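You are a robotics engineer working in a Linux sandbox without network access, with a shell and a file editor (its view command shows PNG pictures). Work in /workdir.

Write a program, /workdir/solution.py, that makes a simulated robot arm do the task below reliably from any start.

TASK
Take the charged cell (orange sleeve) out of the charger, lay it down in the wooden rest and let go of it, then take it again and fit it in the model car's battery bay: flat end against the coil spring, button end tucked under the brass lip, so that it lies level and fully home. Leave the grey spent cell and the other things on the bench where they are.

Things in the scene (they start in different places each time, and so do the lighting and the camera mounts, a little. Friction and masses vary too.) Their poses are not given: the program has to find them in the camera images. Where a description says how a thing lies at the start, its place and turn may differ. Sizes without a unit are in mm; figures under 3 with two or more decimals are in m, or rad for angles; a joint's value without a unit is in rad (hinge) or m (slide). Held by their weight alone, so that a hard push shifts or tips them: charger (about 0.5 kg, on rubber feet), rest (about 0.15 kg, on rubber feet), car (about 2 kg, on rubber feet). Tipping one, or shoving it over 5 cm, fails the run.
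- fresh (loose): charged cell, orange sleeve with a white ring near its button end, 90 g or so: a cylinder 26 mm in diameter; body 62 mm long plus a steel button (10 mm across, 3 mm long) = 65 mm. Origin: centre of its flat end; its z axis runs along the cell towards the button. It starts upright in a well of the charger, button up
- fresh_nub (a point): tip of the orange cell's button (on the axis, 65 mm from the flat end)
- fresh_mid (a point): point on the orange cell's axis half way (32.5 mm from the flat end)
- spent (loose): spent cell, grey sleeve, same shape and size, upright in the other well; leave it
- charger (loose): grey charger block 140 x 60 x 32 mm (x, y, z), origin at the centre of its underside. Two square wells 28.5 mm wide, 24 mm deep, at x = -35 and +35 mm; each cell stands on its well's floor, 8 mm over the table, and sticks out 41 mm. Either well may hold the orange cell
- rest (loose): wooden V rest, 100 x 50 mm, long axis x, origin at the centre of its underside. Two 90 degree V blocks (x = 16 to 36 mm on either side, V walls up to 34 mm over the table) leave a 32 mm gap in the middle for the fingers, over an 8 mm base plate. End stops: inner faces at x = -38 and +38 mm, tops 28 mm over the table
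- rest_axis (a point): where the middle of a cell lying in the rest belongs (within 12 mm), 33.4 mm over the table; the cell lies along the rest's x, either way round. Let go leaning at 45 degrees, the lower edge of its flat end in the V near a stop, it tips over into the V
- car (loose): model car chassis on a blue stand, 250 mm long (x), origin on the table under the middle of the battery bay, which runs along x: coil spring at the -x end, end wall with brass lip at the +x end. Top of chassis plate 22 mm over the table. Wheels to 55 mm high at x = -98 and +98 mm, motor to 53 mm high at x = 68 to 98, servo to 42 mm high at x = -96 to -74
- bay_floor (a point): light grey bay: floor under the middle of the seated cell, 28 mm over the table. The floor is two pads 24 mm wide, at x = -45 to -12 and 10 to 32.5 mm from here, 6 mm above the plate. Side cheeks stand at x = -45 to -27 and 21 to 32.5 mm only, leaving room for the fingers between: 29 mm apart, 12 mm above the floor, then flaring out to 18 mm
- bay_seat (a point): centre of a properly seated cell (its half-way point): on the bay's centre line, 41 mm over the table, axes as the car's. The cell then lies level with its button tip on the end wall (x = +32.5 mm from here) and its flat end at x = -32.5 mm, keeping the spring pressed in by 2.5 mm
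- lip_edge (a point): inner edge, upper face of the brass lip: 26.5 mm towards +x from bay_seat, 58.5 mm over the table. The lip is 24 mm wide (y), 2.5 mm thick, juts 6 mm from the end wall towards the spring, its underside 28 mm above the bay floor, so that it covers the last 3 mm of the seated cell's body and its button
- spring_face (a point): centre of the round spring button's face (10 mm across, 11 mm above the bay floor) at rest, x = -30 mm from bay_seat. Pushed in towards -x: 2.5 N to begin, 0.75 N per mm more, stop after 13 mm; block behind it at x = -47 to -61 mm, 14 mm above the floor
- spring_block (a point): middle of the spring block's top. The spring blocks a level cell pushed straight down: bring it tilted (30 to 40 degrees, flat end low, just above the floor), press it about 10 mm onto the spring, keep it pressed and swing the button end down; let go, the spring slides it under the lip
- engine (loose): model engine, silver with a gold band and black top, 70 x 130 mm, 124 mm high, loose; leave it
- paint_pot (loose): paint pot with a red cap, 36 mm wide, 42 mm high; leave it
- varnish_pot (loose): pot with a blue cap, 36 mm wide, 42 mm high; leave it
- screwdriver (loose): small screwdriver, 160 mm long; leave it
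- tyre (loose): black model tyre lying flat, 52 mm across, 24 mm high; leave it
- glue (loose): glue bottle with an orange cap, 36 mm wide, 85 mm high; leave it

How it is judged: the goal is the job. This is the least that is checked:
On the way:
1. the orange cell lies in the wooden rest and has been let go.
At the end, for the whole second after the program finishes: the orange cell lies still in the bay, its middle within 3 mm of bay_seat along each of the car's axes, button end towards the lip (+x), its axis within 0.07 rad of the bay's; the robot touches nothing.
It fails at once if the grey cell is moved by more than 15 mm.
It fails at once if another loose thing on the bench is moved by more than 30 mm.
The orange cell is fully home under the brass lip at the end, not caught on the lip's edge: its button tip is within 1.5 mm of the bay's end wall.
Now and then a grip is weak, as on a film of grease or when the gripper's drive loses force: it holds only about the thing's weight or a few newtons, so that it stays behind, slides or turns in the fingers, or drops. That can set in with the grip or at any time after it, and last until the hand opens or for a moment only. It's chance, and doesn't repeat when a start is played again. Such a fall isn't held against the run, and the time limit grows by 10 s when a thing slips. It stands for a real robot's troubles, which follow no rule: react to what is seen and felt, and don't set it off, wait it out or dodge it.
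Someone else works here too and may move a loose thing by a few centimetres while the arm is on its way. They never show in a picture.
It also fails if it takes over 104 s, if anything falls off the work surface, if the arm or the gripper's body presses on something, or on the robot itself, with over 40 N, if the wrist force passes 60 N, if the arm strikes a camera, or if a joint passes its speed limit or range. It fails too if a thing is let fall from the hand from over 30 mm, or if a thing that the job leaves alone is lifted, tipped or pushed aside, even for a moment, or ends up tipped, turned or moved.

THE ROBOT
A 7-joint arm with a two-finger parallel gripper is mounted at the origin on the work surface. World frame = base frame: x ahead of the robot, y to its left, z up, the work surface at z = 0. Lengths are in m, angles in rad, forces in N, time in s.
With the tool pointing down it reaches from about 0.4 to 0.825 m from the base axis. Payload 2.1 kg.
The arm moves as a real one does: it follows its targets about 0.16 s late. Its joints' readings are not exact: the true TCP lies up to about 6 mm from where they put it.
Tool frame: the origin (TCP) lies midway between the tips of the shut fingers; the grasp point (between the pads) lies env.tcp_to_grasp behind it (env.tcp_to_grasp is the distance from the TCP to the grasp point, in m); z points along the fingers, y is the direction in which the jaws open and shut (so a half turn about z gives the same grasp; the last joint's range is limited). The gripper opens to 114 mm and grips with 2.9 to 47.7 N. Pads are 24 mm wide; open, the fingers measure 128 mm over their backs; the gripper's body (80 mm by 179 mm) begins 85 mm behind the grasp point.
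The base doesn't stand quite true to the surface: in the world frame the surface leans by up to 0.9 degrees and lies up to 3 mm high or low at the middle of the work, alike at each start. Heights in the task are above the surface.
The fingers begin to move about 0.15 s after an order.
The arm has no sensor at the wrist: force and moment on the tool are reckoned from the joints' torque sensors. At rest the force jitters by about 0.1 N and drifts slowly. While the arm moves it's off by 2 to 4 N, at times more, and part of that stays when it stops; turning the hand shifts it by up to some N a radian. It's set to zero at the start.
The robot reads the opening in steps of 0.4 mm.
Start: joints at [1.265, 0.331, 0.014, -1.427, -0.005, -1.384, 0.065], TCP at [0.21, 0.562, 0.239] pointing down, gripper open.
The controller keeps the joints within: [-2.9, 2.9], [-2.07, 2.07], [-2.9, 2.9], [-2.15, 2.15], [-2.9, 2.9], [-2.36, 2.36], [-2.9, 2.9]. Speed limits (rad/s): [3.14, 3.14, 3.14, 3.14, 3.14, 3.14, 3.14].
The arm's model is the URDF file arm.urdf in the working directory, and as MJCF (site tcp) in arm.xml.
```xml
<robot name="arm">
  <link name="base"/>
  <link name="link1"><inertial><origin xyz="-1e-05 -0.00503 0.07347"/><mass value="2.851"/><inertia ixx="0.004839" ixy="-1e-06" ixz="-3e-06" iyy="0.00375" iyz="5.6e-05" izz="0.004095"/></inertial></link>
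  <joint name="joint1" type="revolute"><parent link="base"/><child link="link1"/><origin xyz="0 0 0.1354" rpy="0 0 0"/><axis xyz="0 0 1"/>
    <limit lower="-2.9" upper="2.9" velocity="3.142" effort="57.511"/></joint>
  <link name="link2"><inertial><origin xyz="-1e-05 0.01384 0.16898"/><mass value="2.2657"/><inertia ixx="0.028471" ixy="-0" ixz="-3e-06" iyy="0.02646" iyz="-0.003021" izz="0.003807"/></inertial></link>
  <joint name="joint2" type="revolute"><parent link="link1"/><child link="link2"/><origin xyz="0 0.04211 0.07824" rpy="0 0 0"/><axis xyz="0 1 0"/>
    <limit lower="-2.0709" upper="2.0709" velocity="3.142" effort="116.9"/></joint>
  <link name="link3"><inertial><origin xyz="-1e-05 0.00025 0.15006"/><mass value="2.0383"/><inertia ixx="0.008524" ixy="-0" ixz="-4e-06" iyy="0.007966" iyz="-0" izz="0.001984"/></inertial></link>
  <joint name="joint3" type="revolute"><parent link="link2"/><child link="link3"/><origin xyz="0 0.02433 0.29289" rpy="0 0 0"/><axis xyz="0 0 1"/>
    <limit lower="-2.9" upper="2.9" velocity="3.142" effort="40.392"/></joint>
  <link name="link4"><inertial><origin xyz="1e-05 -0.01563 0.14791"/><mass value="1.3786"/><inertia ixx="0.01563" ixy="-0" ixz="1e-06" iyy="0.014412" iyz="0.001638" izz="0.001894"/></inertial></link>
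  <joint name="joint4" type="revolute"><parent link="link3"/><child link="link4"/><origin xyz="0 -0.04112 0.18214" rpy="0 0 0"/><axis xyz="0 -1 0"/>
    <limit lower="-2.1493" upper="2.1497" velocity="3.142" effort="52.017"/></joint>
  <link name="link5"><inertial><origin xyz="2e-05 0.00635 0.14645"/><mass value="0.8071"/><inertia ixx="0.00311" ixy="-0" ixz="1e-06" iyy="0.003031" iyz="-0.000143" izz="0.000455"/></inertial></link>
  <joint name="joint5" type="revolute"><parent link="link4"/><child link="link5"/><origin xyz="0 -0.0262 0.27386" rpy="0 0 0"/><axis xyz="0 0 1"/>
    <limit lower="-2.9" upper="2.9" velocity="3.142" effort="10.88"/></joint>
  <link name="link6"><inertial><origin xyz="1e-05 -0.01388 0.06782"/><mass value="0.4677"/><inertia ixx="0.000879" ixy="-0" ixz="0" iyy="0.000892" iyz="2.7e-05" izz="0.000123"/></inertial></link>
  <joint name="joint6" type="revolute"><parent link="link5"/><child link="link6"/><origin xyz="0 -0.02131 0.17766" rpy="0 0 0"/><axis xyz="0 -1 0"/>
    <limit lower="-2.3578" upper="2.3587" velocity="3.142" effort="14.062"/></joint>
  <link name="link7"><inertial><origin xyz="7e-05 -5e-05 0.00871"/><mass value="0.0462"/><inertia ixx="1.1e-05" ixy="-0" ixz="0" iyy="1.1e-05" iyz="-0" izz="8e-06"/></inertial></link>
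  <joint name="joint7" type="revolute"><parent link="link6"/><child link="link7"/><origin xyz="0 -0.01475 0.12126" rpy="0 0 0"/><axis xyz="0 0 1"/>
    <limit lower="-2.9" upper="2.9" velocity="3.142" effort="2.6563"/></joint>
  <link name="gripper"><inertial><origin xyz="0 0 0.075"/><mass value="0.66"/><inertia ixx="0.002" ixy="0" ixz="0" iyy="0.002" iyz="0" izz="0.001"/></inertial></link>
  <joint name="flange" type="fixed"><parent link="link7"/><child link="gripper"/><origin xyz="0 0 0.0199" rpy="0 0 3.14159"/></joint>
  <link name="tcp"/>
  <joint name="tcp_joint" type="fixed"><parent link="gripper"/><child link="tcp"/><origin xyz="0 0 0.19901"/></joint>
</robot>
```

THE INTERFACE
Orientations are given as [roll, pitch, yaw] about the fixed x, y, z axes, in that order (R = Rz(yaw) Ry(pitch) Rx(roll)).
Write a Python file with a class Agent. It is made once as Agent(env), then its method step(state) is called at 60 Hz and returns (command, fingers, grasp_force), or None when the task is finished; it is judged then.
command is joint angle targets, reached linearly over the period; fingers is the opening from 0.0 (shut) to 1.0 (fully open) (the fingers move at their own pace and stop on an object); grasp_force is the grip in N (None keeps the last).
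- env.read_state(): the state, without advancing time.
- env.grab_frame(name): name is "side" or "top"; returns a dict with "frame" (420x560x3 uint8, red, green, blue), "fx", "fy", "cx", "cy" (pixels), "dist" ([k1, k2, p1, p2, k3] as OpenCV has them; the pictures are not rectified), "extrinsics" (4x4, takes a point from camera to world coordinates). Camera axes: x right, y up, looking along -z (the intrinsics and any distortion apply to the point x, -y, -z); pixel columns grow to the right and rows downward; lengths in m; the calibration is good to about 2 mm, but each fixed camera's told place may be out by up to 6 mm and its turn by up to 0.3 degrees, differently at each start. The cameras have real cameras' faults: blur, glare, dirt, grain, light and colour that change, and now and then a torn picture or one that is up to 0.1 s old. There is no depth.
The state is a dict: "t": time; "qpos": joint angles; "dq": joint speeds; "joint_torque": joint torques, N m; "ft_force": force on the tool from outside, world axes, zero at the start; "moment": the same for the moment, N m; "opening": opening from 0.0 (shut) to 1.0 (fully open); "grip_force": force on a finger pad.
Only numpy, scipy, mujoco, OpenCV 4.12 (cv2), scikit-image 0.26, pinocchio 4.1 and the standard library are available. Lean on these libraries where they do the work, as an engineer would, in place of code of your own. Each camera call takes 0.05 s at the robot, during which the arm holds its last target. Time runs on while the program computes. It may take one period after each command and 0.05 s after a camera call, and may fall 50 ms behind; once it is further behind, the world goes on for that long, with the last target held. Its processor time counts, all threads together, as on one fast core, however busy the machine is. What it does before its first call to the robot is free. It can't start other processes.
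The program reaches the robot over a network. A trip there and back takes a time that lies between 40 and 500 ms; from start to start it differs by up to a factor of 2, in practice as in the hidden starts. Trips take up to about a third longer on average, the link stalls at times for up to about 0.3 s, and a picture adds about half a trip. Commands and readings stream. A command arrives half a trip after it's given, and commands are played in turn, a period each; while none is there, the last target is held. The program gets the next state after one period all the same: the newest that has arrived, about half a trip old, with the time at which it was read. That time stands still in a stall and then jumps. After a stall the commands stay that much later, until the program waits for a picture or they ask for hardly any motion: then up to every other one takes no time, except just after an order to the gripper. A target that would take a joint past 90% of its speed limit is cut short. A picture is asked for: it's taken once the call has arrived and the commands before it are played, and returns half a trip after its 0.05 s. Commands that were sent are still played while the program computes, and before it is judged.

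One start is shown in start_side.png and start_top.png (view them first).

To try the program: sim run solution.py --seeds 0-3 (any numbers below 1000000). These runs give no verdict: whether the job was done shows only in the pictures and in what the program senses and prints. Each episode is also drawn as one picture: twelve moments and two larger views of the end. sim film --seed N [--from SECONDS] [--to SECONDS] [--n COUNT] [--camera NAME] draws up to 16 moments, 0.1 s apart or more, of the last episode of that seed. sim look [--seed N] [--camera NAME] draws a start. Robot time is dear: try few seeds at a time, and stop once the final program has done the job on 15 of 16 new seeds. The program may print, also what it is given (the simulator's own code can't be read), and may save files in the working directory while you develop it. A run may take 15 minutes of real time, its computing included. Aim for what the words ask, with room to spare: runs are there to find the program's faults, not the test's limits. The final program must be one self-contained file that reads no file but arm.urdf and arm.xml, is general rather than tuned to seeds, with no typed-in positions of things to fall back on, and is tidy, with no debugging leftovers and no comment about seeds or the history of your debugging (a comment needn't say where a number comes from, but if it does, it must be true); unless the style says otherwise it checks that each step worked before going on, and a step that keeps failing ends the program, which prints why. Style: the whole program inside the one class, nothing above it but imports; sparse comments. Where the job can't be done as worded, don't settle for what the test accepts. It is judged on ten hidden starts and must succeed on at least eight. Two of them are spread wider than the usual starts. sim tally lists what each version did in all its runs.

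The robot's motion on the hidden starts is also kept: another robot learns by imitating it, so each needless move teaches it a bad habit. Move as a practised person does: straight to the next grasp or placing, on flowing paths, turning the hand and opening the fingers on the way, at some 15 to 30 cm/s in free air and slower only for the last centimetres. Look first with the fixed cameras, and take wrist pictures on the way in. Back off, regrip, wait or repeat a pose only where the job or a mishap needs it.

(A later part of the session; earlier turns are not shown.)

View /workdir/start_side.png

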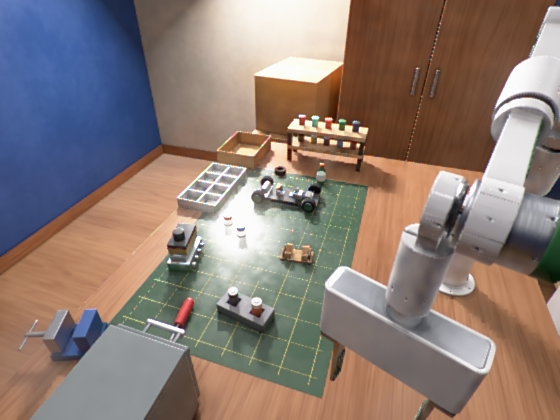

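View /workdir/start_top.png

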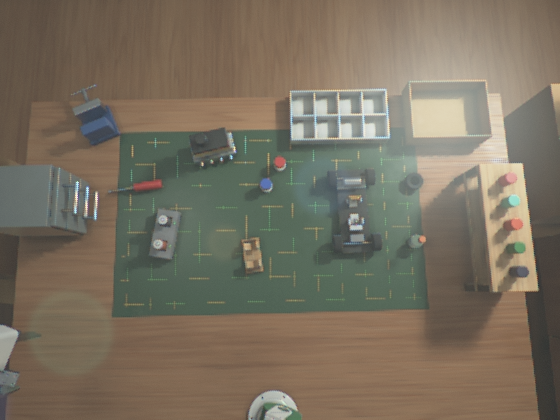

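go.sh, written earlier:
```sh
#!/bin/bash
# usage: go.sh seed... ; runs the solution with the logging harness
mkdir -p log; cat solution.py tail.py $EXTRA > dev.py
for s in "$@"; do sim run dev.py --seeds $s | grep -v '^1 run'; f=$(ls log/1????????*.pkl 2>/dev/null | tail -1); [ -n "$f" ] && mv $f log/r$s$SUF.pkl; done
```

```bash
cd /workdir && cat -n solution.py | sed -n 1,420p
```

```bash
cd /workdir && cat -n solution.py | sed -n 420,900p; cat go.sh pr.py fin.py f1.py ed.py
```

```text
     1	import itertools
     2	
     3	import cv2
     4	import mujoco
     5	import numpy as np
     6	from scipy.spatial.transform import Rotation, Slerp
     7	
     8	
     9	class Agent:
    10	    """Moves the orange cell from the charger to the rest, and from there into the car's bay.
    11	
    12	    Things, and the gripper's own body, are found by aligning drawings of them with the pictures. One Kalman
    13	    filter holds their places together with the errors of the cameras and the joints. The cell's frame has its
    14	    origin at the flat end, x towards the button and y along the jaws.
    15	    """
    16	
    17	    CAMERA = {"top": slice(0, 6), "side": slice(6, 12)}
    18	    JOINTS = slice(12, 19)
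    19	    TABLE = slice(19, 22)
    20	    THING = {"charger": slice(22, 25), "rest": slice(25, 28), "car": slice(28, 31)}
    21	    MARK = {"charger": (0, 0, 0.065), "rest": (0, 0, 0.015), "car": (0, 0, 0.035), "hand": (0, 0, -0.16)}
    22	    # Starting values for the filter, from a calibration on pictures of the hand and the bench
    23	    JOINT_OFFSETS = (0.0002, 0.0001, -0.0015, -0.0037, -0.0034, -0.0077, 0.0)
    24	    TABLE_LIE = (-0.001, -0.0057, -0.0078)  # height, slope along x, slope along y
    25	    MAT = (75, 105, 80)
    26	    OPPONENT = np.float32([[1 / 3, 1 / 3, 1 / 3], [0.7, -0.7, 0], [0.3, 0.3, -0.6]])
    27	    FLIP = np.diag([1.0, -1, -1, 1])
    28	    RATE = 60
    29	    SPAN = 0.114
    30	    TILT = np.radians(32)
    31	    SPRING_FORCE = 9.5
    32	    GIVE = 0.0022  # m per N, spring and arm together
    33	
    34	    def __init__(self, env):
    35	        cv2.setNumThreads(1)
    36	        self.env = env
    37	        self.model = mujoco.MjModel.from_xml_path("arm.xml")
    38	        self.data = mujoco.MjData(self.model)
    39	        self.shapes = self.build_shapes()
    40	        self.x = np.r_[np.zeros(12), self.JOINT_OFFSETS, self.TABLE_LIE, np.zeros(9)]
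    41	        camera = [0.004] * 3 + [0.003] * 3
    42	        self.P = np.diag(np.square(camera * 2 + [0.003] * 7 + [0.001, 0.003, 0.002] + [0.05] * 9))
    43	        self.views, self.reference, self.opening_views = {}, {}, {}
    44	        self.well = self.orange = 0.0
    45	        self.spot = None  # the cell while it is not held: (what it lies on, its pose there)
    46	        self.grip = None  # the tool in the cell's frame while it is held
    47	        self.rested = self.regrip = self.done = False
    48	        self.gap, self.force, self.trip = self.SPAN, 10.0, 0.0
    49	        self.state = env.read_state()
    50	        self.q = self.state["qpos"].copy()
    51	        self.free_force = self.state["ft_force"]
    52	        self.script = self.job()
    53	
    54	    def step(self, state):
    55	        self.state = state
    56	        if next(self.script, True):
    57	            return None
    58	        return self.q, self.gap / self.SPAN, self.force
    59	
    60	    # ---- the job
    61	
    62	    def job(self):
    63	        for mishaps in range(7):
    64	            try:
    65	                if mishaps:
    66	                    yield from self.back_off()
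    67	                if not self.opening_views:
    68	                    self.survey()
    69	                while not self.done:
    70	                    if self.grip is None:
    71	                        yield from self.take() if self.spot else self.search()
    72	                    elif self.rested and not self.regrip and self.suits_bay(self.grip):
    73	                        yield from self.fit()
    74	                    else:
    75	                        yield from self.lay()
    76	                print("The cell is home in the bay.")
    77	                return
    78	            except RuntimeError as why:
    79	                print(f"{self.state['t']:.1f} s: {why}")
    80	        print("Giving up: too many steps have failed.")
    81	
    82	    def survey(self):
    83	        self.reference = {}
    84	        self.look()
    85	        for name in self.THING:
    86	            self.find(name)
    87	        sleeves = self.sleeves()
    88	        contrast = np.diff(sleeves["side"] + sleeves["top"])[0]
    89	        if abs(contrast) < 0.08:
    90	            raise RuntimeError("can't tell the orange cell from the grey one")
    91	        self.well, self.orange = 0.035 * np.sign(contrast), np.clip(sleeves["side"].max(), 0.4, 0.7)
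    92	        self.spot, self.opening_views = self.in_well(), self.views
    93	
    94	    def take(self):
    95	        base = self.spot[0]
    96	        self.gap = 0.056 if base else 0.046
    97	        grasp, _ = self.plan_grasp()
    98	        yield from self.travel(grasp @ self.pose((0, 0, -0.07 if base == "charger" else -0.05)))
    99	        moved = yield from self.check_scene(base, ["side"] if base == "rest" else self.CAMERA)
   100	        if base != "charger":
   101	            self.spot = self.confirm(self.spot)
   102	            if not self.spot:
   103	                raise RuntimeError("the cell isn't where it was left")
   104	        self.rested |= base == "rest" and abs(self.spot[1][2, 0]) < 0.1
   105	        grasp, grip = self.plan_grasp()
   106	        if moved:
   107	            yield from self.travel(grasp @ self.pose((0, 0, -0.05)))
   108	        # a propped cell's slope is only roughly known, so it goes by way of the rest
   109	        propped = abs(self.spot[1][2, 0]) > 0.02
   110	        self.spot = None
   111	        yield from self.move((grasp @ self.pose((0, 0, -0.025)), 0.12), (grasp, 0.06 if base else 0.02), limit=12)
   112	        yield from self.close()
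   113	        self.grip, self.regrip = grip, propped
   114	        if base == "rest" and not (self.rested and self.suits_bay(grip)):
   115	            raise RuntimeError("the cell lay badly in the rest")
   116	
   117	    def lay(self):
   118	        over = self.raised(self.plan_lay()[0][0], 0.075)
   119	        back = (self.here() - over)[:3, 3] * [1, 1, 0]
   120	        stops = [self.pose(back * min(d / (np.linalg.norm(back) + 1e-6), 1)) @ over for d in (0, 0.03, 0.06, 0.09)]
   121	        centre = self.where("rest")[:3, 3]
   122	        yield from self.travel(next((T for T in stops if self.covered(T, centre, 0.06) < 0.1), stops[-1]))
   123	        yield from self.check_scene("rest", self.CAMERA)
   124	        shifted = self.shifted_grip(0.15)
   125	        self.grip = self.grip if shifted is None else shifted
   126	        poses, lying = self.plan_lay()
   127	        try:
   128	            yield from self.move((self.raised(poses[0], 0.06), 0.18), (self.raised(poses[0], 0.012), 0.1),
   129	                                 (self.raised(poses[0], -0.001), 0.025), limit=14)
   130	        except RuntimeError:
   131	            if self.grip is None or np.linalg.norm((self.here() - poses[0])[:3, 3]) > 0.012:
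   132	                raise  # anything nearer than that is just an early touch-down
   133	        if len(poses) > 1:  # the cell hangs too steeply: let it pivot in a light grip
   134	            self.force = 3.0
   135	            yield from self.move(*[(self.raised(T, -0.001), 0.03) for T in poses[1:]], limit=12)
   136	        yield from self.release()
   137	        self.spot = ("rest", lying)
   138	
   139	    def fit(self):
   140	        slope, approach = self.in_bay(self.q)[1], []
   141	        if not self.inside_bay():
   142	            yield from self.travel(self.at_bay(-0.02, self.TILT, 0.05))
   143	            moved = yield from self.check_scene("car", self.CAMERA)
   144	            if self.shifted_grip(0.3) is not None:
   145	                self.regrip = True
   146	                raise RuntimeError("the cell has shifted in the fingers")
   147	            if moved:
   148	                yield from self.travel(self.at_bay(-0.02, self.TILT, 0.05))
   149	            slope = self.TILT
   150	            approach = [(self.at_bay(-0.008, slope, 0.013), 0.08), (self.at_bay(0.004, slope, 0.005), 0.025)]
   151	        press, lift = yield from self.press_spring(approach, slope)
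   152	        yield from self.swing_down(press, slope, lift)
   153	        depth, _, height = self.in_bay(self.state["qpos"])
   154	        felt_right = self.felt()[0] > 5 and abs(height) < 0.004
   155	        yield from self.move((self.at_bay(depth - 0.006, -0.005, height - 0.0025), 0.03), blend=0.3)
   156	        yield from self.release()
   157	        yield from self.move((self.raised(self.here(), 0.08), 0.15))
   158	        yield from self.wait(0.2)
   159	        self.look(["side"])
   160	        self.done = self.seated(-0.05 if felt_right else 0.15)
   161	        if not self.done:
   162	            raise RuntimeError("the cell isn't home in the bay")
   163	
   164	    def press_spring(self, approach, slope):
   165	        """Press until the spring pushes back hard enough. The arm gives, so the target lies beyond the cell."""
   166	        press, lift = 0.018, 0.002
   167	        yield from self.move(*approach, (self.at_bay(press, slope, lift), 0.025), limit=22)
   168	        for _ in range(4):
   169	            yield from self.settle()
   170	            (push, _, up), (depth, _, height) = self.felt(), self.in_bay(self.state["qpos"])
   171	            overtravel, wanting = depth - (push - 2.5) / 750, self.SPRING_FORCE - push
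   172	            if overtravel > (0.007 if push < 5.5 else max(self.grip_terms(self.grip)[0] - 0.025, 0.005)):
   173	                self.grip, self.regrip = self.pose((-overtravel, 0, 0)) @ self.grip, True
   174	                raise RuntimeError("the cell slides in the fingers")
   175	            if height > 0.012:
   176	                break
   177	            if overtravel < -0.005 and up > 0.7 * push:
   178	                lift += 0.003
   179	            else:
   180	                press += np.clip(wanting * self.GIVE, -0.008, 0.008)
   181	                if -2.5 < wanting < 1.8:
   182	                    return press + np.clip(0.008 - depth, 0, 0.003), lift
   183	            yield from self.move((self.at_bay(press, slope, lift), 0.025), blend=0.25, limit=22)
   184	        raise RuntimeError("the cell won't go onto the spring")
   185	
   186	    def swing_down(self, press, slope, lift):
   187	        """Swing the button end in and press the cell onto the floor, easing the grip so that it lies level."""
   188	        level = -0.03  # the spring's push tips the hand back by about this much
   189	        try:
   190	            swing = [(self.at_bay(press, a, lift), 0.03) for a in np.linspace(slope, level, 6)[1:]]
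   191	            yield from self.move(*swing, (self.at_bay(press, level, lift - 0.0075), 0.02), limit=27)
   192	            self.force = 15.0
   193	            for sink in (0.0095, 0.0115, 0.0135):
   194	                yield from self.settle()
   195	                if self.felt()[2] > (6 if self.in_bay(self.state["qpos"])[2] < 0.0025 else 15):
   196	                    return
   197	                yield from self.move((self.at_bay(press, level, lift - sink), 0.015), blend=0.25, limit=27)
   198	        except RuntimeError:
   199	            if self.grip is not None:
   200	                self.force, self.regrip = 40.0, True
   201	                yield from self.move((self.at_bay(press, self.TILT, lift + 0.003), 0.03))
   202	            raise
   203	
   204	    def back_off(self):
   205	        inside = self.grip is not None and self.inside_bay()
   206	        if self.grip is None or not self.holding() or inside and self.in_bay(self.q)[1] < 0.3:
   207	            yield from self.release()
   208	        elif inside:
   209	            yield from self.move((self.at_bay(-0.004, self.in_bay(self.q)[1], 0.012), 0.04))
   210	        here = self.here()
   211	        if here[2, 3] < 0.09:
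   212	            yield from self.move((self.raised(here, 0.03), 0.05), (self.raised(here, 0.125 - here[2, 3]), 0.15))
   213	
   214	    def search(self):
   215	        """Find the cell after a mishap, moving the arm out of the view if need be."""
   216	        lost_at = self.here()[:3, 3] * [1, 1, 0]
   217	        for attempt in range(3):
   218	            if attempt:
   219	                yield from self.stand_aside(lost_at if attempt == 1 else self.here()[:3, 3] * [1, 1, 0], 0.12)
   220	            yield from self.wait(0.4)
   221	            self.look()
   222	            self.track()
   223	            self.done = self.rested and self.seated(0.15)
   224	            if np.diff(self.sleeves()["side"])[0] * np.sign(self.well) > 0.5 * self.orange:
   225	                self.spot = self.in_well()
   226	            maps = self.evidence("rest")
   227	            lying = max(map(self.in_rest, (0, np.pi)), key=lambda s: self.best_fit(maps, self.cell_at(s), [(0, 0, 0)])[0])
   228	            self.spot = self.spot or self.confirm(lying)
   229	            self.spot = self.spot or self.scan(0.12 if attempt else 0.45)
   230	            if self.done or self.spot:
   231	                return
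   232	        raise RuntimeError("can't find the cell")
   233	
   234	    def check_scene(self, target, cameras):
   235	        """Look from the approach pose: calibrate on the hand, and follow whatever has been moved."""
   236	        yield from self.wait(0.3)
   237	        self.look(cameras)
   238	        self.free_force = self.state["ft_force"]
   239	        self.calibrate()
   240	        before = self.where(target)[:3, 3] if target else None
   241	        if target in self.track():
   242	            yield from self.stand_aside(before, 0.13)
   243	            yield from self.wait(0.3)
   244	            self.look()
   245	            self.find(target)
   246	            return True
   247	        return bool(target) and np.linalg.norm(self.where(target)[:3, 3] - before) > 0.01
   248	
   249	    # ---- grasps and placings
   250	
   251	    def in_well(self):
   252	        foot = self.apply(self.where("charger"), (self.well, 0, 0))
   253	        outward = np.arctan2(foot[1], foot[0]) - self.x[self.THING["charger"]][2]
   254	        return "charger", self.pose((self.well, 0, 0.008), outward, -np.pi / 2)
   255	
   256	    def in_rest(self, yaw):
   257	        return "rest", self.pose(yaw=yaw) @ self.pose((-0.0355, 0, 0.0334))
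   258	
   259	    def cell_at(self, spot):
   260	        return self.where(spot[0]) @ spot[1] if spot[0] else spot[1]
   261	
   262	    def hold(self, along, pitch, depth, turned=False):
   263	        """A grip `along` the cell, leaning by `pitch` towards the button, the fingertips `depth` past the axis."""
   264	        return self.pose((along, 0, 0), 0, pitch) @ self.FLIP @ self.pose((0, 0, depth), np.pi * turned)
   265	
   266	    def grip_terms(self, grip):
   267	        pitch = np.arctan2(-grip[0, 2], -grip[2, 2])
   268	        along, _, across = self.apply(grip, (0, 0, -0.009))
   269	        return along, pitch, across
   270	
   271	    def plan_grasp(self):
   272	        base, local = self.spot
   273	        cell = self.cell_at(self.spot)
   274	        slope = np.arcsin(np.clip(cell[2, 0], -1, 1))
   275	        if slope > 1:
   276	            options = [(0.047, slope - lean, self.env.tcp_to_grasp) for lean in np.radians([20, 15, 10, 5, 0, -8])]
   277	        else:
   278	            along = np.clip(0.001 - local[0, 3] / local[0, 0], 0.014, 0.055) if base == "rest" else 0.034
   279	            options = [(along, pitch, 0.009) for pitch in np.radians([8, 12, 16, 20, 24, 28, 32, 0])]
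   280	        usable = (grip for turned in (False, True) for grip in (self.hold(*option, turned) for option in options)
   281	                  if self.reachable(cell @ grip))
   282	        first = next(usable, None)
   283	        if first is None:
   284	            raise RuntimeError("the cell is out of reach")
   285	        grip = first if slope > 1 else next(filter(self.suits_bay, itertools.chain([first], usable)), first)
   286	        return cell @ grip, grip
   287	
   288	    def plan_lay(self):
   289	        """Tool poses that stand the cell's flat end in the V, as near level as the fingers allow."""
   290	        along, pitch, _ = self.grip_terms(self.grip)
   291	        between_blocks = 0.024 < along < 0.0405 and abs(pitch) < 0.6
   292	        steepest = 0.0 if between_blocks else np.clip(pitch - np.pi / 4, 0.44, 1.5)
   293	        foot = np.clip(-0.001 - along, -0.037, -0.027) if between_blocks else -0.032
   294	        rest = self.where("rest")
   295	        outward = 0 if rest[:2, 0] @ rest[:2, 3] > 0 else np.pi
   296	        for yaw, slope in itertools.product((outward, np.pi - outward), np.arange(steepest, -0.01, -0.11)):
   297	            poses = []
   298	            for a in [slope] if slope < 0.9 else np.linspace(slope, 0.6, 6):
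   299	                cell = self.pose((foot - 0.008 * np.sin(a), 0, 0.015 + 0.013 * np.hypot(1, np.cos(a))), 0, -a)
   300	                pivot = self.pose((along, 0, 0), 0, a - slope) @ self.pose((-along, 0, 0))
   301	                tool = self.pose(yaw=yaw) @ cell @ pivot @ self.grip
   302	                lift = 0.0 if between_blocks else max(0.034 + 0.012 * abs(tool[2, 0]) - tool[2, 3], 0)
   303	                poses.append(rest @ self.raised(tool, lift))
   304	            if self.reachable(poses[0]):
   305	                return poses, self.in_rest(yaw)[1]
   306	        raise RuntimeError("the rest is out of reach")
   307	
   308	    def at_bay(self, press, slope, height, grip=None):
   309	        """Tool pose with the flat end `press` past the spring's face and its rim `height` above the floor."""
   310	        cell = self.pose((-0.03 - press, 0, 0.028 + height + 0.013 * np.cos(slope)), 0, -slope)
   311	        return self.where("car") @ cell @ (self.grip if grip is None else grip)
   312	
   313	    def in_bay(self, q):
   314	        cell = np.linalg.inv(self.where("car")) @ self.hand_at(q) @ np.linalg.inv(self.grip)
   315	        return -0.03 - cell[0, 3], np.arcsin(np.clip(cell[2, 0], -1, 1)), cell[2, 3] - 0.028 - 0.013 * cell[2, 2]
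   316	
   317	    def inside_bay(self):
   318	        cell = np.linalg.inv(self.where("car")) @ self.here() @ np.linalg.inv(self.grip)
   319	        return np.all(np.abs(cell[:3, 3] - (-0.04, 0, 0.04)) < (0.022, 0.008, 0.01)) and cell[0, 0] > 0.7
   320	
   321	    def suits_bay(self, grip):
   322	        along, pitch, across = self.grip_terms(grip)
   323	        return (0.026 < along < 0.042 and -0.1 < pitch < 0.6 and abs(across) < 0.006
   324	                and self.reachable(self.at_bay(0.02, self.TILT, 0, grip)) and self.reachable(self.at_bay(0, 0, 0, grip)))
   325	
   326	    def holding(self):
   327	        return 0.022 < self.state["opening"] * self.SPAN < 0.03
   328	
   329	    def felt(self):
   330	        return (self.state["ft_force"] - self.free_force) @ self.where("car")[:3, :3]
   331	
   332	    def close(self):
   333	        """Close gently, and tighten only on something as wide as the cell."""
   334	        self.gap, self.force = 0.0, 6.0
   335	        for _ in range(2 * self.RATE):
   336	            yield
   337	            if self.state["opening"] * self.SPAN < (0.028 if self.state["grip_force"] > 4 else 0.02):
   338	                break
   339	        if not self.holding():
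   340	            raise RuntimeError(f"the fingers closed to {self.state['opening'] * self.SPAN * 1000:.0f} mm, not on the cell")
   341	        self.force = 40.0
   342	        yield from self.wait(0.1)
   343	
   344	    def release(self):
   345	        yield from self.wait(0.1)
   346	        self.grip, self.gap = None, 0.056
   347	        yield from self.wait(0.35)
   348	
   349	    # ---- motion
   350	
   351	    def ik(self, T, q, rounds):
   352	        q, J = q.copy(), np.zeros((7, 7))
   353	        J[6, 2] = 1
   354	        for _ in range(rounds):
   355	            now = self.hand_at(q)
   356	            mujoco.mj_comPos(self.model, self.data)
   357	            mujoco.mj_jacSite(self.model, self.data, J[:3], J[3:6], 0)
   358	            error = np.r_[T[:3, 3] - now[:3, 3], self.turn_between(now, T), -0.01 * q[2]]
   359	            q += np.clip(np.linalg.solve(J.T @ J + 1e-5 * np.eye(7), J.T @ error), -0.4, 0.4)
   360	            q = np.clip(q, *(self.model.jnt_range.T + [[0.02], [-0.02]]))
   361	        return q
   362	
   363	    @staticmethod
   364	    def twist(T):
   365	        """The hand's turn about the vertical, counted from facing away from the base."""
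   366	        return np.angle(complex(-T[1, 1], T[0, 1]) / complex(T[0, 3], T[1, 3]))
   367	
   368	    def solve(self, T):
   369	        q = self.ik(T, np.array([np.arctan2(T[1, 3], T[0, 3]), 0.4, 0, -1.6, 0, -1.2, -self.twist(T)]), 12)
   370	        within = np.all(np.abs(q) < self.model.jnt_range[:, 1] - 0.035) and q[3] < -0.3
   371	        return q if within and np.linalg.norm(self.hand_at(q) - T) < 1e-3 else None
   372	
   373	    def reachable(self, T):
   374	        return self.solve(T) is not None
   375	
   376	    def here(self):
   377	        return self.hand_at(self.q)
   378	
   379	    def path(self, legs, blend):
   380	        """Poses, one per period, along (pose, speed) legs, with the corners rounded over `blend` seconds."""
   381	        poses, times = [self.here()], [0.0]
   382	        for T, speed in legs:
   383	            length = np.linalg.norm(T[:3, 3] - poses[-1][:3, 3])
   384	            turn = np.linalg.norm(self.turn_between(poses[-1], T))
   385	            times.append(times[-1] + max(length / speed, turn / min(1.1, 0.2 + 8 * speed), 0.02))
   386	            poses.append(T)
   387	        poses, n = np.array(poses), int(blend * self.RATE)
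   388	        t = np.clip(np.arange(2 - n, times[-1] * self.RATE + n) / self.RATE, 0, times[-1])
   389	        track = np.tile(np.eye(4), (len(t), 1, 1))
   390	        track[:, :3, :3] = Slerp(times, Rotation.from_matrix(poses[:, :3, :3]))(t).as_matrix()
   391	        track[:, :3, 3] = np.array([np.interp(t, times, p) for p in poses[:, :3, 3].T]).T
   392	        window = np.hanning(n + 2)[1:-1]
   393	        track = np.lib.stride_tricks.sliding_window_view(track, n, axis=0) @ (window / window.sum())
   394	        U, _, V = np.linalg.svd(track[:, :3, :3])
   395	        track[:, :3, :3] = U @ V
   396	        return track
   397	
   398	    def move(self, *legs, blend=0.4, limit=np.inf):
   399	        for T in self.path(legs, blend):
   400	            if self.grip is not None and not self.holding():
   401	                self.grip = None
   402	                raise RuntimeError("the cell has slipped out of the fingers")
   403	            if np.linalg.norm(self.felt()) > limit:
   404	                stop = self.state["qpos"]
   405	                for self.q in np.linspace(self.q, stop, 12 + int(np.abs(stop - self.q).max() / 0.02)):
   406	                    yield
   407	                raise RuntimeError("something is in the way")
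   408	            self.q = self.q + np.clip(self.ik(T, self.q, 2) - self.q, -0.04, 0.04)
   409	            yield
   410	
   411	    def travel(self, goal):
   412	        """Rise clear of the things on the bench, cross over and come down to `goal`."""
   413	        here, legs = self.here(), []
   414	        distance = np.linalg.norm((goal - here)[:2, 3])
   415	        turn = self.twist(goal) - self.twist(here)
   416	        if distance < 0.06 and abs(turn) < 0.5 and self.grip is None:
   417	            yield from self.move((goal, 0.12))
   418	            return
   419	        level = 0.125 if self.grip is None or abs(self.grip_terms(self.grip)[1]) > 0.6 else 0.1
   420	        if here[2, 3] < level - 0.02:
```

```text
   420	        if here[2, 3] < level - 0.02:
   421	            legs = [(self.raised(here, 0.025), 0.08), (self.raised(here, level - here[2, 3]), 0.2)]
   422	            here = legs[-1][0]
   423	        over = self.raised(goal, max(level - goal[2, 3], min(0.15 * distance, 0.03)))
   424	        if abs(turn) > 2:
   425	            middle = (here[:3, 3] + over[:3, 3]) / 2
   426	            yaw = np.arctan2(middle[1], middle[0]) + self.twist(here) + turn / 2
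   427	            legs.append((self.pose(middle, yaw) @ self.FLIP, 0.25))
   428	        yield from self.move(*legs, (over, 0.27), (goal, 0.15), blend=0.5, limit=25)
   429	
   430	    def stand_aside(self, centre, radius):
   431	        """Go to the nearest pose from which the arm leaves most of a patch of the bench in the top view."""
   432	        here = self.here()
   433	        poses = [self.pose((x, y, 0.17), np.arctan2(y, x) + self.twist(here)) @ self.FLIP
   434	                 for x, y in itertools.product((0.38, 0.5), np.linspace(-0.35, 0.35, 11))]
   435	        costs = [3 * self.covered(T, centre, radius) + np.linalg.norm((T - here)[:3, 3]) for T in poses]
   436	        yield from self.travel(poses[np.argmin(costs)])
   437	
   438	    def covered(self, T, centre, radius):
   439	        q, view = self.solve(T), self.opening_views["top"]
   440	        if q is None:
   441	            return np.inf
   442	        cols, rows = np.clip(self.project(view, centre + self.grid(radius / 3, 3, 3, 0)), 0, (559, 419)).astype(int).T
   443	        return self.masks(dict(view, q=q, gap=self.gap))[1][rows, cols].mean()
   444	
   445	    def wait(self, seconds):
   446	        for _ in range(int(seconds * self.RATE)):
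   447	            yield
   448	
   449	    def settle(self):
   450	        """Wait until the readings have caught up with the last target."""
   451	        due = self.state["t"] + self.trip + 0.2
   452	        for _ in range(2 * self.RATE):
   453	            if self.state["t"] > due and np.abs(self.state["dq"]).max() < 0.006:
   454	                return
   455	            yield
   456	
   457	    # ---- geometry
   458	
   459	    @staticmethod
   460	    def pose(p=(0, 0, 0), yaw=0.0, pitch=0.0, roll=0.0):
   461	        (cy, cp, cr), (sy, sp, sr) = np.cos([yaw, pitch, roll]), np.sin([yaw, pitch, roll])
   462	        return np.array([[cy * cp, cy * sp * sr - sy * cr, cy * sp * cr + sy * sr, p[0]],
   463	                         [sy * cp, sy * sp * sr + cy * cr, sy * sp * cr - cy * sr, p[1]],
   464	                         [-sp, cp * sr, cp * cr, p[2]], [0, 0, 0, 1]])
   465	
   466	    @staticmethod
   467	    def apply(T, p):
   468	        return np.asarray(p) @ T[:3, :3].T + T[:3, 3]
   469	
   470	    def raised(self, T, height):
   471	        return self.pose((0, 0, height)) @ T
   472	
   473	    @staticmethod
   474	    def turn_between(A, B):
   475	        return Rotation.from_matrix(B[:3, :3] @ A[:3, :3].T).as_rotvec()
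   476	
   477	    def hand_at(self, q, x=None):
   478	        self.data.qpos[:] = q + (self.x if x is None else x)[self.JOINTS]
   479	        mujoco.mj_kinematics(self.model, self.data)
   480	        T = np.eye(4)
   481	        T[:3, :3], T[:3, 3] = self.data.site_xmat[0].reshape(3, 3), self.data.site_xpos[0]
   482	        return T
   483	
   484	    def on_table(self, place, x=None):
   485	        lift, slope_x, slope_y = (self.x if x is None else x)[self.TABLE]
   486	        height = lift + slope_x * (place[0] - 0.55) + slope_y * place[1]
   487	        return self.pose((place[0], place[1], height), 0, -slope_x, slope_y) @ self.pose(yaw=place[2])
   488	
   489	    def where(self, name, x=None):
   490	        return self.on_table((self.x if x is None else x)[self.THING[name]], x)
   491	
   492	    def camera(self, view, x=None):
   493	        E = view["extrinsics"].copy()
   494	        if "name" in view:
   495	            error = (self.x if x is None else x)[self.CAMERA[view["name"]]]
   496	            E[:3, :3] = cv2.Rodrigues(error[3:])[0] @ E[:3, :3]
   497	            E[:3, 3] += error[:3]
   498	        return E
   499	
   500	    def project(self, view, points, x=None):
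   501	        E = self.camera(view, x)
   502	        c = (points - E[:3, 3]) @ E[:3, :3]
   503	        u, v = c[..., 0] / -c[..., 2], c[..., 1] / c[..., 2]
   504	        k1, k2, p1, p2, k3 = view["dist"]
   505	        r = np.minimum(u * u + v * v, 1.5)
   506	        gain = 1 + r * (k1 + r * (k2 + r * k3))
   507	        return np.stack([view["fx"] * (u * gain + 2 * p1 * u * v + p2 * (r + 2 * u * u)) + view["cx"],
   508	                         view["fy"] * (v * gain + 2 * p2 * u * v + p1 * (r + 2 * v * v)) + view["cy"]], -1)
   509	
   510	    # ---- finding the things and the hand
   511	
   512	    def look(self, cameras=CAMERA):
   513	        self.views = {}
   514	        for name in cameras:
   515	            asked, view = self.state["t"], dict(self.env.grab_frame(name), name=name)
   516	            self.state = self.env.read_state()
   517	            self.trip = np.clip((self.state["t"] - asked - 0.05) / 1.5, 0.04, 0.7)
   518	            view.update(q=self.state["qpos"], gap=self.state["opening"] * self.SPAN)
   519	            self.views[name] = self.prepare(view)
   520	
   521	    def update(self, predict, seen, noise):
   522	        now = predict(self.x)
   523	        H = np.array([predict(self.x + d) - now for d in 1e-5 * np.eye(len(self.x))]).T / 1e-5
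   524	        S = H @ self.P @ H.T + noise
   525	        if (seen - now) @ np.linalg.solve(S, seen - now) > 14:
   526	            return False
   527	        K = self.P @ H.T @ np.linalg.inv(S)
   528	        self.x = self.x + K @ (seen - now)
   529	        self.P = self.P - K @ S @ K.T
   530	        return True
   531	
   532	    def observe(self, view, name, reach):
   533	        hand = name == "hand"
   534	        count = 3 if view["name"] == "top" and not hand else 2
   535	        ends = np.array(self.MARK[name]) + [[0, 0, 0], [0.01, 0, 0]]
   536	
   537	        def frame(x):
   538	            return self.hand_at(view["q"], x) if hand else self.where(name, x)
   539	
   540	        def predict(x):
   541	            a, b = self.project(view, self.apply(frame(x), ends), x)
   542	            return np.array([*a, np.angle(complex(*(b - a)) / heading)])[:count]
   543	
   544	        heading = complex(*np.diff(self.project(view, self.apply(frame(self.x), ends)), axis=0)[0])
   545	        found = self.match(view, name, frame(self.x), reach, view["arm" if hand else "robot"], count == 3)
   546	        if found is None or found["score"] < 0.15:
   547	            return False
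   548	        blur = 0.2 if view["name"] == "top" else 0.3 if name in ("hand", "charger") else 1.0
   549	        noise = np.diag([blur, blur, 0.012]) ** 2
   550	        noise[:2, :2] += found["spread"]
   551	        return self.update(predict, np.array([*found["pixel"], found["turn"]])[:count], noise[:count, :count])
   552	
   553	    def calibrate(self):
   554	        self.P[self.JOINTS, self.JOINTS] += 0.0006 ** 2 * np.eye(7)
   555	        for view in self.views.values():
   556	            self.observe(view, "hand", 7 if view["name"] == "top" else 3)
   557	
   558	    def find(self, name):
   559	        top, part = self.views["top"], self.THING[name]
   560	        span, step, sure = {"charger": (90, 15, 1.0), "rest": (90, 15, 1.25), "car": (180, 10, 0.9)}[name]
   561	        near = self.x[part] if name in self.reference else None
   562	        yaws = np.radians(np.arange(-span, span, step)) if near is None else near[2] + np.radians(np.arange(-40, 41, 10))
   563	        best, place = 0, None
   564	        for guess, likeness in self.candidates(top, name, yaws, near):
   565	            score, guess = self.refine(top, name, guess)
   566	            if score + likeness > best:
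   567	                best, place = score + likeness, guess
   568	            if best > sure:
   569	                break
   570	        if best < sure * (0.8 if near is None else 0.6):
   571	            raise RuntimeError(f"can't find the {name}")
   572	        self.x[part] = place
   573	        self.P[part, :] = self.P[:, part] = 0
   574	        self.P[part, part] = np.diag([0.05, 0.05, 0.2]) ** 2
   575	        self.observe(top, name, 1)
   576	        self.observe(self.views["side"], name, 5 if name == "charger" else 3)
   577	        self.reference[name] = self.views
   578	
   579	    def candidates(self, view, name, yaws, near):
   580	        """Likely places of a thing, by template matching in a plan view of the bench."""
   581	        step, height = 0.004, self.MARK[name][2]
   582	        xs, ys = np.meshgrid(np.arange(0.26, 0.86, step), np.arange(0.58, -0.58, -step))
   583	        at = self.project(view, np.dstack([xs, ys, np.full_like(xs, height)])).astype(np.float32)
   584	        plan = self.soften(self.band_pass(cv2.remap(view["colour"], at, None, cv2.INTER_LINEAR), 0.9, 5), 30)
   585	        plan[cv2.remap(view["robot"], at, None, cv2.INTER_NEAREST) > 0] = 0
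   586	        above = {"extrinsics": self.pose((0, 0, 2 + height)), "fx": 2 / step, "fy": 2 / step, "cx": 0, "cy": 0,
   587	                 "dist": np.zeros(5)}
   588	        half = int(np.linalg.norm(self.shapes[name]["points"][:, :2], axis=1).max() / step) + 5
   589	        plan = cv2.copyMakeBorder(plan, half, half, half, half, cv2.BORDER_CONSTANT)
   590	        cover, colours = self.render(above, name, np.eye(4), np.array([-half, -half]), np.array([2 * half + 1] * 2))
   591	        drawn = self.soften(self.band_pass(cover @ colours, 1.2, 5), 30)
   592	        if name == "car":
   593	            plan, drawn = plan[..., 0].copy(), drawn[..., 0].copy()
   594	        scores = []
   595	        for yaw in yaws:
   596	            template = cv2.warpAffine(drawn, cv2.getRotationMatrix2D((half, half), np.degrees(yaw), 1), drawn.shape[:2])
   597	            scores.append(cv2.matchTemplate(plan, template, cv2.TM_CCORR_NORMED))
   598	        best, which = np.max(scores, 0), np.argmax(scores, 0)
   599	        best[np.abs(np.hypot(xs, ys) - 0.59) > 0.26] = 0
   600	        if near is not None:
   601	            best[np.hypot(xs - near[0], ys - near[1]) > 0.09] = 0
   602	        for _ in range(10):
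   603	            i = np.unravel_index(best.argmax(), best.shape)
   604	            yield np.array([xs[i], ys[i], yaws[which[i]]]), best[i]
   605	            best[np.hypot(xs - xs[i], ys - ys[i]) < 0.03] = 0
   606	
   607	    def refine(self, view, name, place):
   608	        for reach in (3, 1):
   609	            found = self.match(view, name, self.on_table(place), reach, view["robot"], True)
   610	            if found is None:
   611	                return 0.0, place
   612	            J = self.pixel_slopes(view, self.apply(self.on_table(place), self.MARK[name]), np.eye(3)[:2])
   613	            place = place + [*np.linalg.solve(J, found["shift"]), -found["turn"]]
   614	        return found["score"], place
   615	
   616	    def pixel_slopes(self, view, point, directions):
   617	        return (self.project(view, point + 1e-3 * directions) - self.project(view, point)).T / 1e-3
   618	
   619	    def sameness(self, name):
   620	        """How much better a thing's last picture fits in place than shifted, and its share in the top view."""
   621	        T, total, weight, shown = self.where(name), 0.0, 0.0, 0.0
   622	        for camera, view in self.views.items():
   623	            old, reach = self.reference[name][camera], 16
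   624	            corner, size = self.window(view, name, T, 2)
   625	            outline = self.render(view, name, T, corner, size, 1)[0][..., 0] < 0.5
   626	            outline = cv2.dilate(np.uint8(outline), np.ones((3, 3))) > 0
   627	            hidden = view["robot"].copy()
   628	            if self.grip is not None or self.spot and self.spot[0] != "charger":
   629	                cell = self.cell_at(self.spot) if self.grip is None else self.hand_at(view["q"]) @ np.linalg.inv(self.grip)
   630	                self.blot(hidden, view, cell, (0, 0.065), (-0.013, 0.013), (-0.013, 0.013), margin=1)
   631	            free = self.cut(hidden, corner, size, 1) == 0
   632	            if camera == "top":
   633	                shown = free[outline].mean()
   634	            mask = outline & free & (self.cut(old["robot"], corner, size, 1) == 0)
   635	            if mask.sum() < 0.25 * outline.sum():
   636	                continue
   637	            template = self.soften(self.cut(old["edges"], corner, size), 20) * mask[..., None]
   638	            patch = self.soften(self.cut(view["edges"], corner - reach, size + 2 * reach), 20)
   639	            energy = cv2.matchTemplate(np.square(patch).sum(2), np.float32(mask), cv2.TM_CCORR)
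   640	            scores = cv2.matchTemplate(patch, template, cv2.TM_CCORR) / np.sqrt((energy + 1) * np.square(template).sum())
   641	            in_place = scores[reach - 1:reach + 2, reach - 1:reach + 2].max()
   642	            scores[reach - 1:reach + 2, reach - 1:reach + 2] = 0.4
   643	            total, weight = total + mask.sum() * (in_place - scores.max()), weight + mask.sum()
   644	        return total / weight if weight else -1.0, shown
   645	
   646	    def track(self):
   647	        """Find again what has been moved. Returns the things that may have moved but are out of sight."""
   648	        unsure = []
   649	        for name in self.THING:
   650	            if name == "charger" and not (self.spot and self.spot[0] == name):
   651	                continue
   652	            same, shown = self.sameness(name)
   653	            if same < 0 and shown > 0.8:
   654	                self.find(name)
   655	            elif same < 0:
   656	                unsure.append(name)
   657	        return unsure
   658	
   659	    # ---- finding the cell
   660	
   661	    def sleeves(self):
   662	        """Redness of what stands in the charger's two wells, by camera."""
   663	        redness = {}
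   664	        for name, view in self.views.items():
   665	            centres = self.apply(self.where("charger"), [(-0.035, 0, 0), (0.035, 0, 0)])
   666	            toward = (self.camera(view)[:3, 3] - centres[0]) * [1, 1, 0]
   667	            heights = np.outer(np.linspace(0.036, 0.05, 5), [0, 0, 1])
   668	            points = centres[:, None] + 0.012 * toward / np.linalg.norm(toward) + heights
   669	            redness[name] = cv2.remap(view["red"], np.float32(self.project(view, points)), None, cv2.INTER_LINEAR).mean(1)
   670	        return redness
   671	
   672	    def evidence(self, base=None):
   673	        """For each view, how much each pixel speaks for the orange sleeve and for the white end, from -1 to 1."""
   674	        maps, rest, car = [], self.where("rest"), self.where("car")
   675	        for name, view in self.views.items():
   676	            first, hidden, wood = self.opening_views[name], view["fingers"].copy(), np.zeros_like(view["arm"])
< truncated lines 258-297 >
...es[:, :3, 3] + 0.025 * poses[:, :3, 0], poses[:, :3, 0])
   717	        scores -= doubt * np.add.outer(np.linalg.norm(turns, axis=1) / 0.6, np.linalg.norm(slides, axis=1) / 0.01).ravel()
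   718	        return scores.max(), poses[scores.argmax()]
   719	
   720	    @staticmethod
   721	    def grid(step, *counts):
   722	        return step * np.array(list(itertools.product(*(range(-n, n + 1) for n in counts))))
   723	
   724	    def polish(self, maps, cell):
   725	        for size in (1, 0.6, 0.3):
   726	            score, cell = self.best_fit(maps, cell, self.grid(0.003 * size, 1, 1, 1), self.grid(0.12 * size, 1, 1))
   727	        return score, cell
   728	
   729	    def as_spot(self, cell):
   730	        """Snap a fitted pose to the bay, the rest or the table where it fits one, with the jaws' axis level."""
   731	        axis, middle = cell[:3, 0], self.apply(cell, (0.0325, 0, 0))
   732	        yaw, pitch = np.arctan2(axis[1], axis[0]), -np.arcsin(np.clip(axis[2], -1, 1))
   733	        to_flat_end, car = self.pose((-0.0325, 0, 0)), self.where("car")
   734	        x, y, z = self.apply(np.linalg.inv(car), middle)
   735	        if abs(x) < 0.025 and abs(y) < 0.007 and axis @ car[:3, 0] > 0.75:
   736	            z, pitch = (0.041, 0.0) if -0.35 < pitch < 0.15 and z < 0.05 else (max(z, 0.041 + 0.03 * abs(pitch)), pitch)
   737	            return "car", self.pose((x, 0, z), 0, pitch) @ to_flat_end
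   738	        rest = self.where("rest")
   739	        (x, y, z), aligned = self.apply(np.linalg.inv(rest), middle), axis @ rest[:3, 0]
   740	        if abs(x) < 0.03 and abs(y) < 0.008 and abs(aligned) > 0.75:
   741	            return "rest", self.pose((x, 0, max(z, 0.033)), np.pi * (aligned < 0), pitch) @ to_flat_end
   742	        floor = self.on_table((*middle[:2], 0))[2, 3]
   743	        if pitch < -1.25:
   744	            yaw, pitch = np.arctan2(middle[1], middle[0]), -np.pi / 2
   745	        elif middle[2] < floor + 0.02:
   746	            middle[2], pitch = floor + 0.013, 0.0
   747	        return None, self.pose(middle, yaw, pitch) @ to_flat_end
   748	
   749	    def confirm(self, spot):
   750	        """The spot as the pictures show it, or None if the cell isn't there."""
   751	        base, cell = spot[0], self.cell_at(spot)
   752	        maps = self.evidence(base)
   753	        if base == "rest":
   754	            score, seen = self.best_fit(maps, cell, self.grid(0.001, 7, 0, 0) + (0.004, 0, 0), doubt=0.08)
   755	            other, _ = self.best_fit(maps, seen, self.grid(0.004, 3, 0, 1), [(0, -0.45), (0, 0.45)])
   756	            return (base, np.linalg.inv(self.where(base)) @ seen) if score > max(0.1, other - 0.15) else None
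   757	        level = self.grid(0.003, 6, 6, 0) @ cell[:3, :3]
   758	        score, seen = self.best_fit(maps, cell, level if base is None else self.grid(0.001, 4, 0, 0))
   759	        if score < 0.15:
   760	            return None
   761	        return spot if base or np.linalg.norm(seen - cell) < 0.005 else self.as_spot(self.polish(maps, seen)[1])
   762	
   763	    def seated(self, margin):
   764	        """Does a level cell fit the pictures better than a propped one? The car may have slid under the push."""
   765	        maps, cell = self.evidence("car"), self.where("car") @ self.pose((-0.0325, 0, 0.041))
   766	        slides = self.grid(0.002, 7, 0, 1) - (0.008, 0, 0)
   767	        score, _ = self.best_fit(maps, cell, slides)
   768	        propped = max(self.best_fit(maps, self.raised(cell, rise), slides, [(0, pitch)], pivot)[0]
   769	                      for rise, pitch, pivot in ((0.003, -0.33, 0), (0, -0.55, 0), (0.002, 0.25, 0.062), (0.017, 0, 0)))
   770	        return score > max(0.1, propped + margin)
   771	
   772	    def shifted_grip(self, margin):
   773	        """The grip that is seen if the cell has slid or turned in the fingers, else None."""
   774	        maps, hand = self.evidence(), self.hand_at(self.views["side"]["q"])
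   775	        cell, along = hand @ np.linalg.inv(self.grip), self.grip_terms(self.grip)[0]
   776	        unchanged, _ = self.best_fit(maps, cell, self.grid(0.002, 1, 0, 1))
   777	        score, seen = self.best_fit(maps, cell, self.grid(0.004, 5, 0, 2), self.grid(0.15, 0, 9), along, 0.05)
   778	        _, seen = self.best_fit(maps, seen, self.grid(0.0015, 2, 0, 2), self.grid(0.04, 0, 2), along, 0.05)
   779	        return np.linalg.inv(seen) @ hand if score > max(unchanged, 0.05) + margin else None
   780	
   781	    def scan(self, least):
   782	        """Look everywhere for something orange that wasn't there at first, and fit the cell to it."""
   783	        maps, votes = self.evidence(), 0
   784	        points = np.mgrid[0.25:0.86:0.005, -0.55:0.55:0.005, 0.013:0.075:0.014].reshape(3, -1, 5).transpose(1, 2, 0)
   785	        for view, picture in maps:
   786	            orange = cv2.GaussianBlur(np.maximum(picture[..., 0], 0), (0, 0), 2.5)
   787	            votes = votes + np.sqrt(cv2.remap(orange, np.float32(self.project(view, points)), None, cv2.INTER_LINEAR))
   788	        fits = []
   789	        for _ in range(3):
   790	            centre = points.reshape(-1, 3)[votes.argmax()]
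   791	            votes[np.linalg.norm(points - centre, axis=2) < 0.04] = 0
   792	            turns = list(itertools.product(np.arange(18) * np.pi / 9, (-0.8, -0.4, 0, 0.4, 0.8))) + [(0, -np.pi / 2)]
   793	            _, cell = self.best_fit(maps, self.pose(centre - (0.025, 0, 0)), self.grid(0.006, 1, 1, 1), turns)
   794	            score, cell = self.polish(maps, cell)
   795	            each = [self.best_fit([one], cell, [(0, 0, 0)])[0] for one in maps]
   796	            fits.append((score if min(each) > least else 0, cell))
   797	        score, cell = max(fits, key=lambda fit: fit[0])
   798	        return self.as_spot(cell) if score > 0.6 else None
   799	
   800	    # ---- drawing and matching
   801	
   802	    @staticmethod
   803	    def band_pass(image, fine, coarse):
   804	        return cv2.GaussianBlur(image, (0, 0), fine) - cv2.GaussianBlur(image, (0, 0), coarse)
   805	
   806	    @staticmethod
   807	    def soften(image, level):
   808	        return image / np.sqrt(1 + np.square(image / level).sum(2, keepdims=True))
   809	
   810	    @staticmethod
   811	    def cut(image, corner, size, outside=0):
   812	        shift = np.float32([[1, 0, -corner[0]], [0, 1, -corner[1]]])
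   813	        return cv2.warpAffine(image, shift, size, flags=cv2.INTER_NEAREST, borderValue=outside)
   814	
   815	    def prepare(self, view):
   816	        view["colour"] = cv2.transform(np.float32(view["frame"]), self.OPPONENT)
   817	        smooth = cv2.GaussianBlur(np.float32(view["frame"]), (0, 0), 0.7) + 10
   818	        view["red"] = cv2.log(smooth[..., 0] / smooth[..., 1])
   819	        view["edges"] = self.band_pass(view["colour"], 0.8, 2.2)
   820	        view["arm"], view["robot"], view["fingers"] = self.masks(view)
   821	        return view
   822	
   823	    def blot(self, mask, view, T, *extents, margin=0):
   824	        corners = self.project(view, self.apply(T, list(itertools.product(*extents))))
   825	        hull = cv2.convexHull(np.int32(np.clip(corners, -2000, 2000).round()))
   826	        cv2.fillConvexPoly(mask, hull, 1)
   827	        if margin:
   828	            cv2.polylines(mask, [hull], True, 1, 2 * margin)
   829	
   830	    def masks(self, view):
   831	        """Pixels hidden by the arm, by the arm and the whole hand, and by all of that but the far finger."""
   832	        arm, hand = np.zeros(view["frame"].shape[:2], np.uint8), self.hand_at(view["q"])
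   833	        links = [(3, (0, 0, 0), (0, 0, 0.18), 0.06), (4, (0, 0.11, 0), (0, -0.02, 0), 0.065),
   834	                 (4, (0, -0.026, 0), (0, -0.026, 0.2), 0.028), (5, (0, 0, -0.075), (0, 0, 0.02), 0.04),
   835	                 (5, (0, 0, 0), (0, 0, 0.178), 0.022), (6, (0, 0.05, 0), (0, -0.01, 0), 0.036),
   836	                 (7, (0, 0, -0.11), (0, 0, 0.005), 0.027)]
   837	        for body, a, b, radius in links:
   838	            ends = np.array([a, b]) @ self.data.xmat[body].reshape(3, 3).T + self.data.xpos[body]
   839	            depth = -self.apply(np.linalg.inv(view["extrinsics"]), ends)[:, 2].max()
   840	            a, b = np.clip(self.project(view, ends), -2000, 2000).round().astype(int)
   841	            cv2.line(arm, a, b, 1, int(2 * radius * view["fx"] / max(depth, 0.1)) + 4)
   842	        fingers = arm.copy()
   843	        self.blot(fingers, view, hand, (-0.023, 0.023), (-0.09, 0.09), (-0.2, -0.11), margin=2)
   844	        self.blot(fingers, view, hand, (-0.058, -0.02), (-0.016, 0.016), (-0.135, -0.095), margin=1)
   845	        near = np.sign((view["extrinsics"] - hand)[:3, 3] @ hand[:3, 1])
   846	        across = near * (view["gap"] / 2 + np.array([0, 0.007]))
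   847	        self.blot(fingers, view, hand, (-0.012, 0.012), across, (-0.11, 0))
   848	        robot = fingers.copy()
   849	        for side in (across, -across):
   850	            self.blot(robot, view, hand, (-0.012, 0.012), side, (-0.11, 0), margin=1)
   851	        return arm, robot, fingers
   852	
   853	    def window(self, view, name, T, margin):
   854	        pixels = self.project(view, self.apply(T, self.shapes[name]["points"]))
   855	        corner = np.floor(pixels.min(0)).astype(int) - margin
   856	        return corner, np.ceil(pixels.max(0)).astype(int) + margin + 1 - corner
   857	
   858	    def render(self, view, name, T, corner, size, fine=3):
   859	        """The share of each pixel that each shade covers, the background first, and their usual colours."""
   860	        shape = self.shapes[name]
   861	        eye, ends = (self.camera(view) - T)[:3, 3] @ T[:3, :3], shape["ends"]
   862	        pixels = self.project(view, self.apply(T, shape["points"])) - corner
   863	        pixels = np.round(((pixels + 0.5) * fine - 0.5) * 16).astype(np.int32)
   864	        facing = np.einsum("ij,ij->i", eye - shape["points"][ends[:-1]], shape["normal"]) > 0
   865	        order = np.lexsort((-np.linalg.norm(shape["middle"] - eye, axis=1), shape["layer"]))
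   866	        labels = np.zeros(size[::-1] * fine, np.uint8)
   867	        for i in order[facing[order]]:
   868	            cv2.fillConvexPoly(labels, pixels[ends[i]:ends[i + 1]], shape["shade"][i], cv2.LINE_8, 4)
   869	        used = np.union1d([0], np.flatnonzero(np.bincount(labels.ravel()) > 2 * fine))
   870	        cover = [cv2.resize(np.float32(labels == k), size, interpolation=cv2.INTER_AREA) for k in used]
   871	        return np.dstack(cover), shape["colours"][used]
   872	
   873	    def match(self, view, name, T, reach, hidden, turn=False):
   874	        """Align a shape's drawing with the picture, each shade taking the colour that fits it best."""
   875	        corner, size = self.window(view, name, T, 6)
   876	        cover, colours = self.render(view, name, T, corner, size)
   877	        drawn = self.band_pass(cover, 1.05, 2.3)
   878	        edge = cv2.dilate(np.abs(drawn).sum(2), np.ones((3, 3))) > 0.12
   879	        rows, cols = np.nonzero(edge & (self.cut(hidden, corner, size, 1) == 0))
   880	        if len(rows) < 0.25 * edge.sum():
   881	            return None
   882	        mark, pixels = self.project(view, self.apply(T, self.MARK[name])), np.c_[cols, rows] + corner
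   883	        bearing = np.arctan2(rows - size[1] / 2, cols - size[0] / 2)[:, None] * np.arange(1, 6)
   884	        waves = np.float32(np.c_[np.cos(bearing), np.sin(bearing)])  # the background may vary round the outline
   885	        A, *slope = (np.c_[g[rows, cols], g[rows, cols, :1] * waves] for g in (drawn, *np.gradient(drawn, axis=(1, 0))))
   886	        colours = np.pad(colours, ((0, waves.shape[1]), (0, 0)))
   887	        ridge = 0.05 * np.eye(A.shape[1], dtype=np.float32)
   888	
   889	        patch = self.soften(self.cut(view["edges"], corner - reach, size + 2 * reach), 20)
   890	        down, across = np.mgrid[:2 * reach + 1, :2 * reach + 1].reshape(2, -1)
   891	        seen = patch.reshape(-1, 3).take((rows[:, None] + down) * patch.shape[1] + cols[:, None] + across, 0)
   892	        fit = A.T @ seen.reshape(len(rows), -1)
   893	        energy = np.einsum("ijk,ijk->j", seen, seen) + 1e-3
   894	        any_colours = (fit * np.linalg.solve(A.T @ A + ridge, fit)).sum(0).reshape(-1, 3).sum(1) / energy
   895	        usual_colours = np.einsum("kjc,kc->j", fit.reshape(len(colours), -1, 3), colours)
   896	        trust = 0.33 if view["name"] == "top" else 0.0  # glare can turn the side view's contrasts round
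   897	        scores = (1 - trust) * any_colours + trust * usual_colours / np.sqrt(energy * np.square(A @ colours).sum())
   898	        best = scores.argmax()
   899	
   900	        lever = (pixels - mark)[:, ::-1] * [-1, 1]
#!/bin/bash
# usage: go.sh seed... ; runs the solution with the logging harness
mkdir -p log; cat solution.py tail.py $EXTRA > dev.py
for s in "$@"; do sim run dev.py --seeds $s | grep -v '^1 run'; f=$(ls log/1????????*.pkl 2>/dev/null | tail -1); [ -n "$f" ] && mv $f log/r$s$SUF.pkl; done

class Agent(Agent):
    def settle(s):
        yield from super().settle(); print('settled',round(s.state['t'],1),s.felt().round(1),(np.array(s.in_bay(s.state['qpos']))*1000).round(1))
    def seated(s,m):
        lo=[k for k in np.arange(-.5,.5,.03) if super(Agent2,s).seated(k)]; print('seat margin',m,lo[-1:]); return super().seated(m)
    def back_off(s):
        if s.state['t']>STOP: s.done=True; return
        yield from super().back_off()
Agent2=Agent; STOP=0

class Agent(Agent):
    def job(s):
        yield from super().job()
        print('finished at',round(s.state['t'],1))
        if s.done:
            T=s.pose((.42,.1,.17),.2)@s.FLIP
            yield from s.travel(T); yield from s.wait(.3); s.look(); s.look(); s.look(['top'])

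class Agent(Agent):
    MODE=0; used=False; weak=False
    def fit(s):
        if s.MODE==1 and not s.used: s.used=True; s.force=2.9
        yield from super().fit()
    def move(s,*l,**k):
        if s.MODE==2 and not s.used and k.get('limit')==25 and len(l)==6:
            s.used=True
            for i,_ in enumerate(super().move(*l,**k)):
                if i==15: s.force=2.9
                yield
        else: yield from super().move(*l,**k)
    def travel(s,g):
        if s.MODE>=3 and not s.used and s.grip is not None and s.rested:
            s.used=True; p=(s.where('rest')[:3,3]+s.where('car')[:3,3])/2; 
            T=s.pose((p[0]-.03,p[1]+.03,.016),{3:2.5,4:-1.2}[s.MODE])@s.pose((-.0325,0,0))@s.grip
            yield from super().travel(s.raised(T,.04)); yield from s.move((T,.05)); yield from s.release(); yield from s.move((s.raised(T,.11),.15))
            raise RuntimeError('injected')
        yield from super().travel(g)
s=open('solution.py').read()
def rep(a,b):
    global s
    assert s.count(a)==1,(s.count(a),a)
    s=s.replace(a,b); open('solution.py','w').write(s)
```

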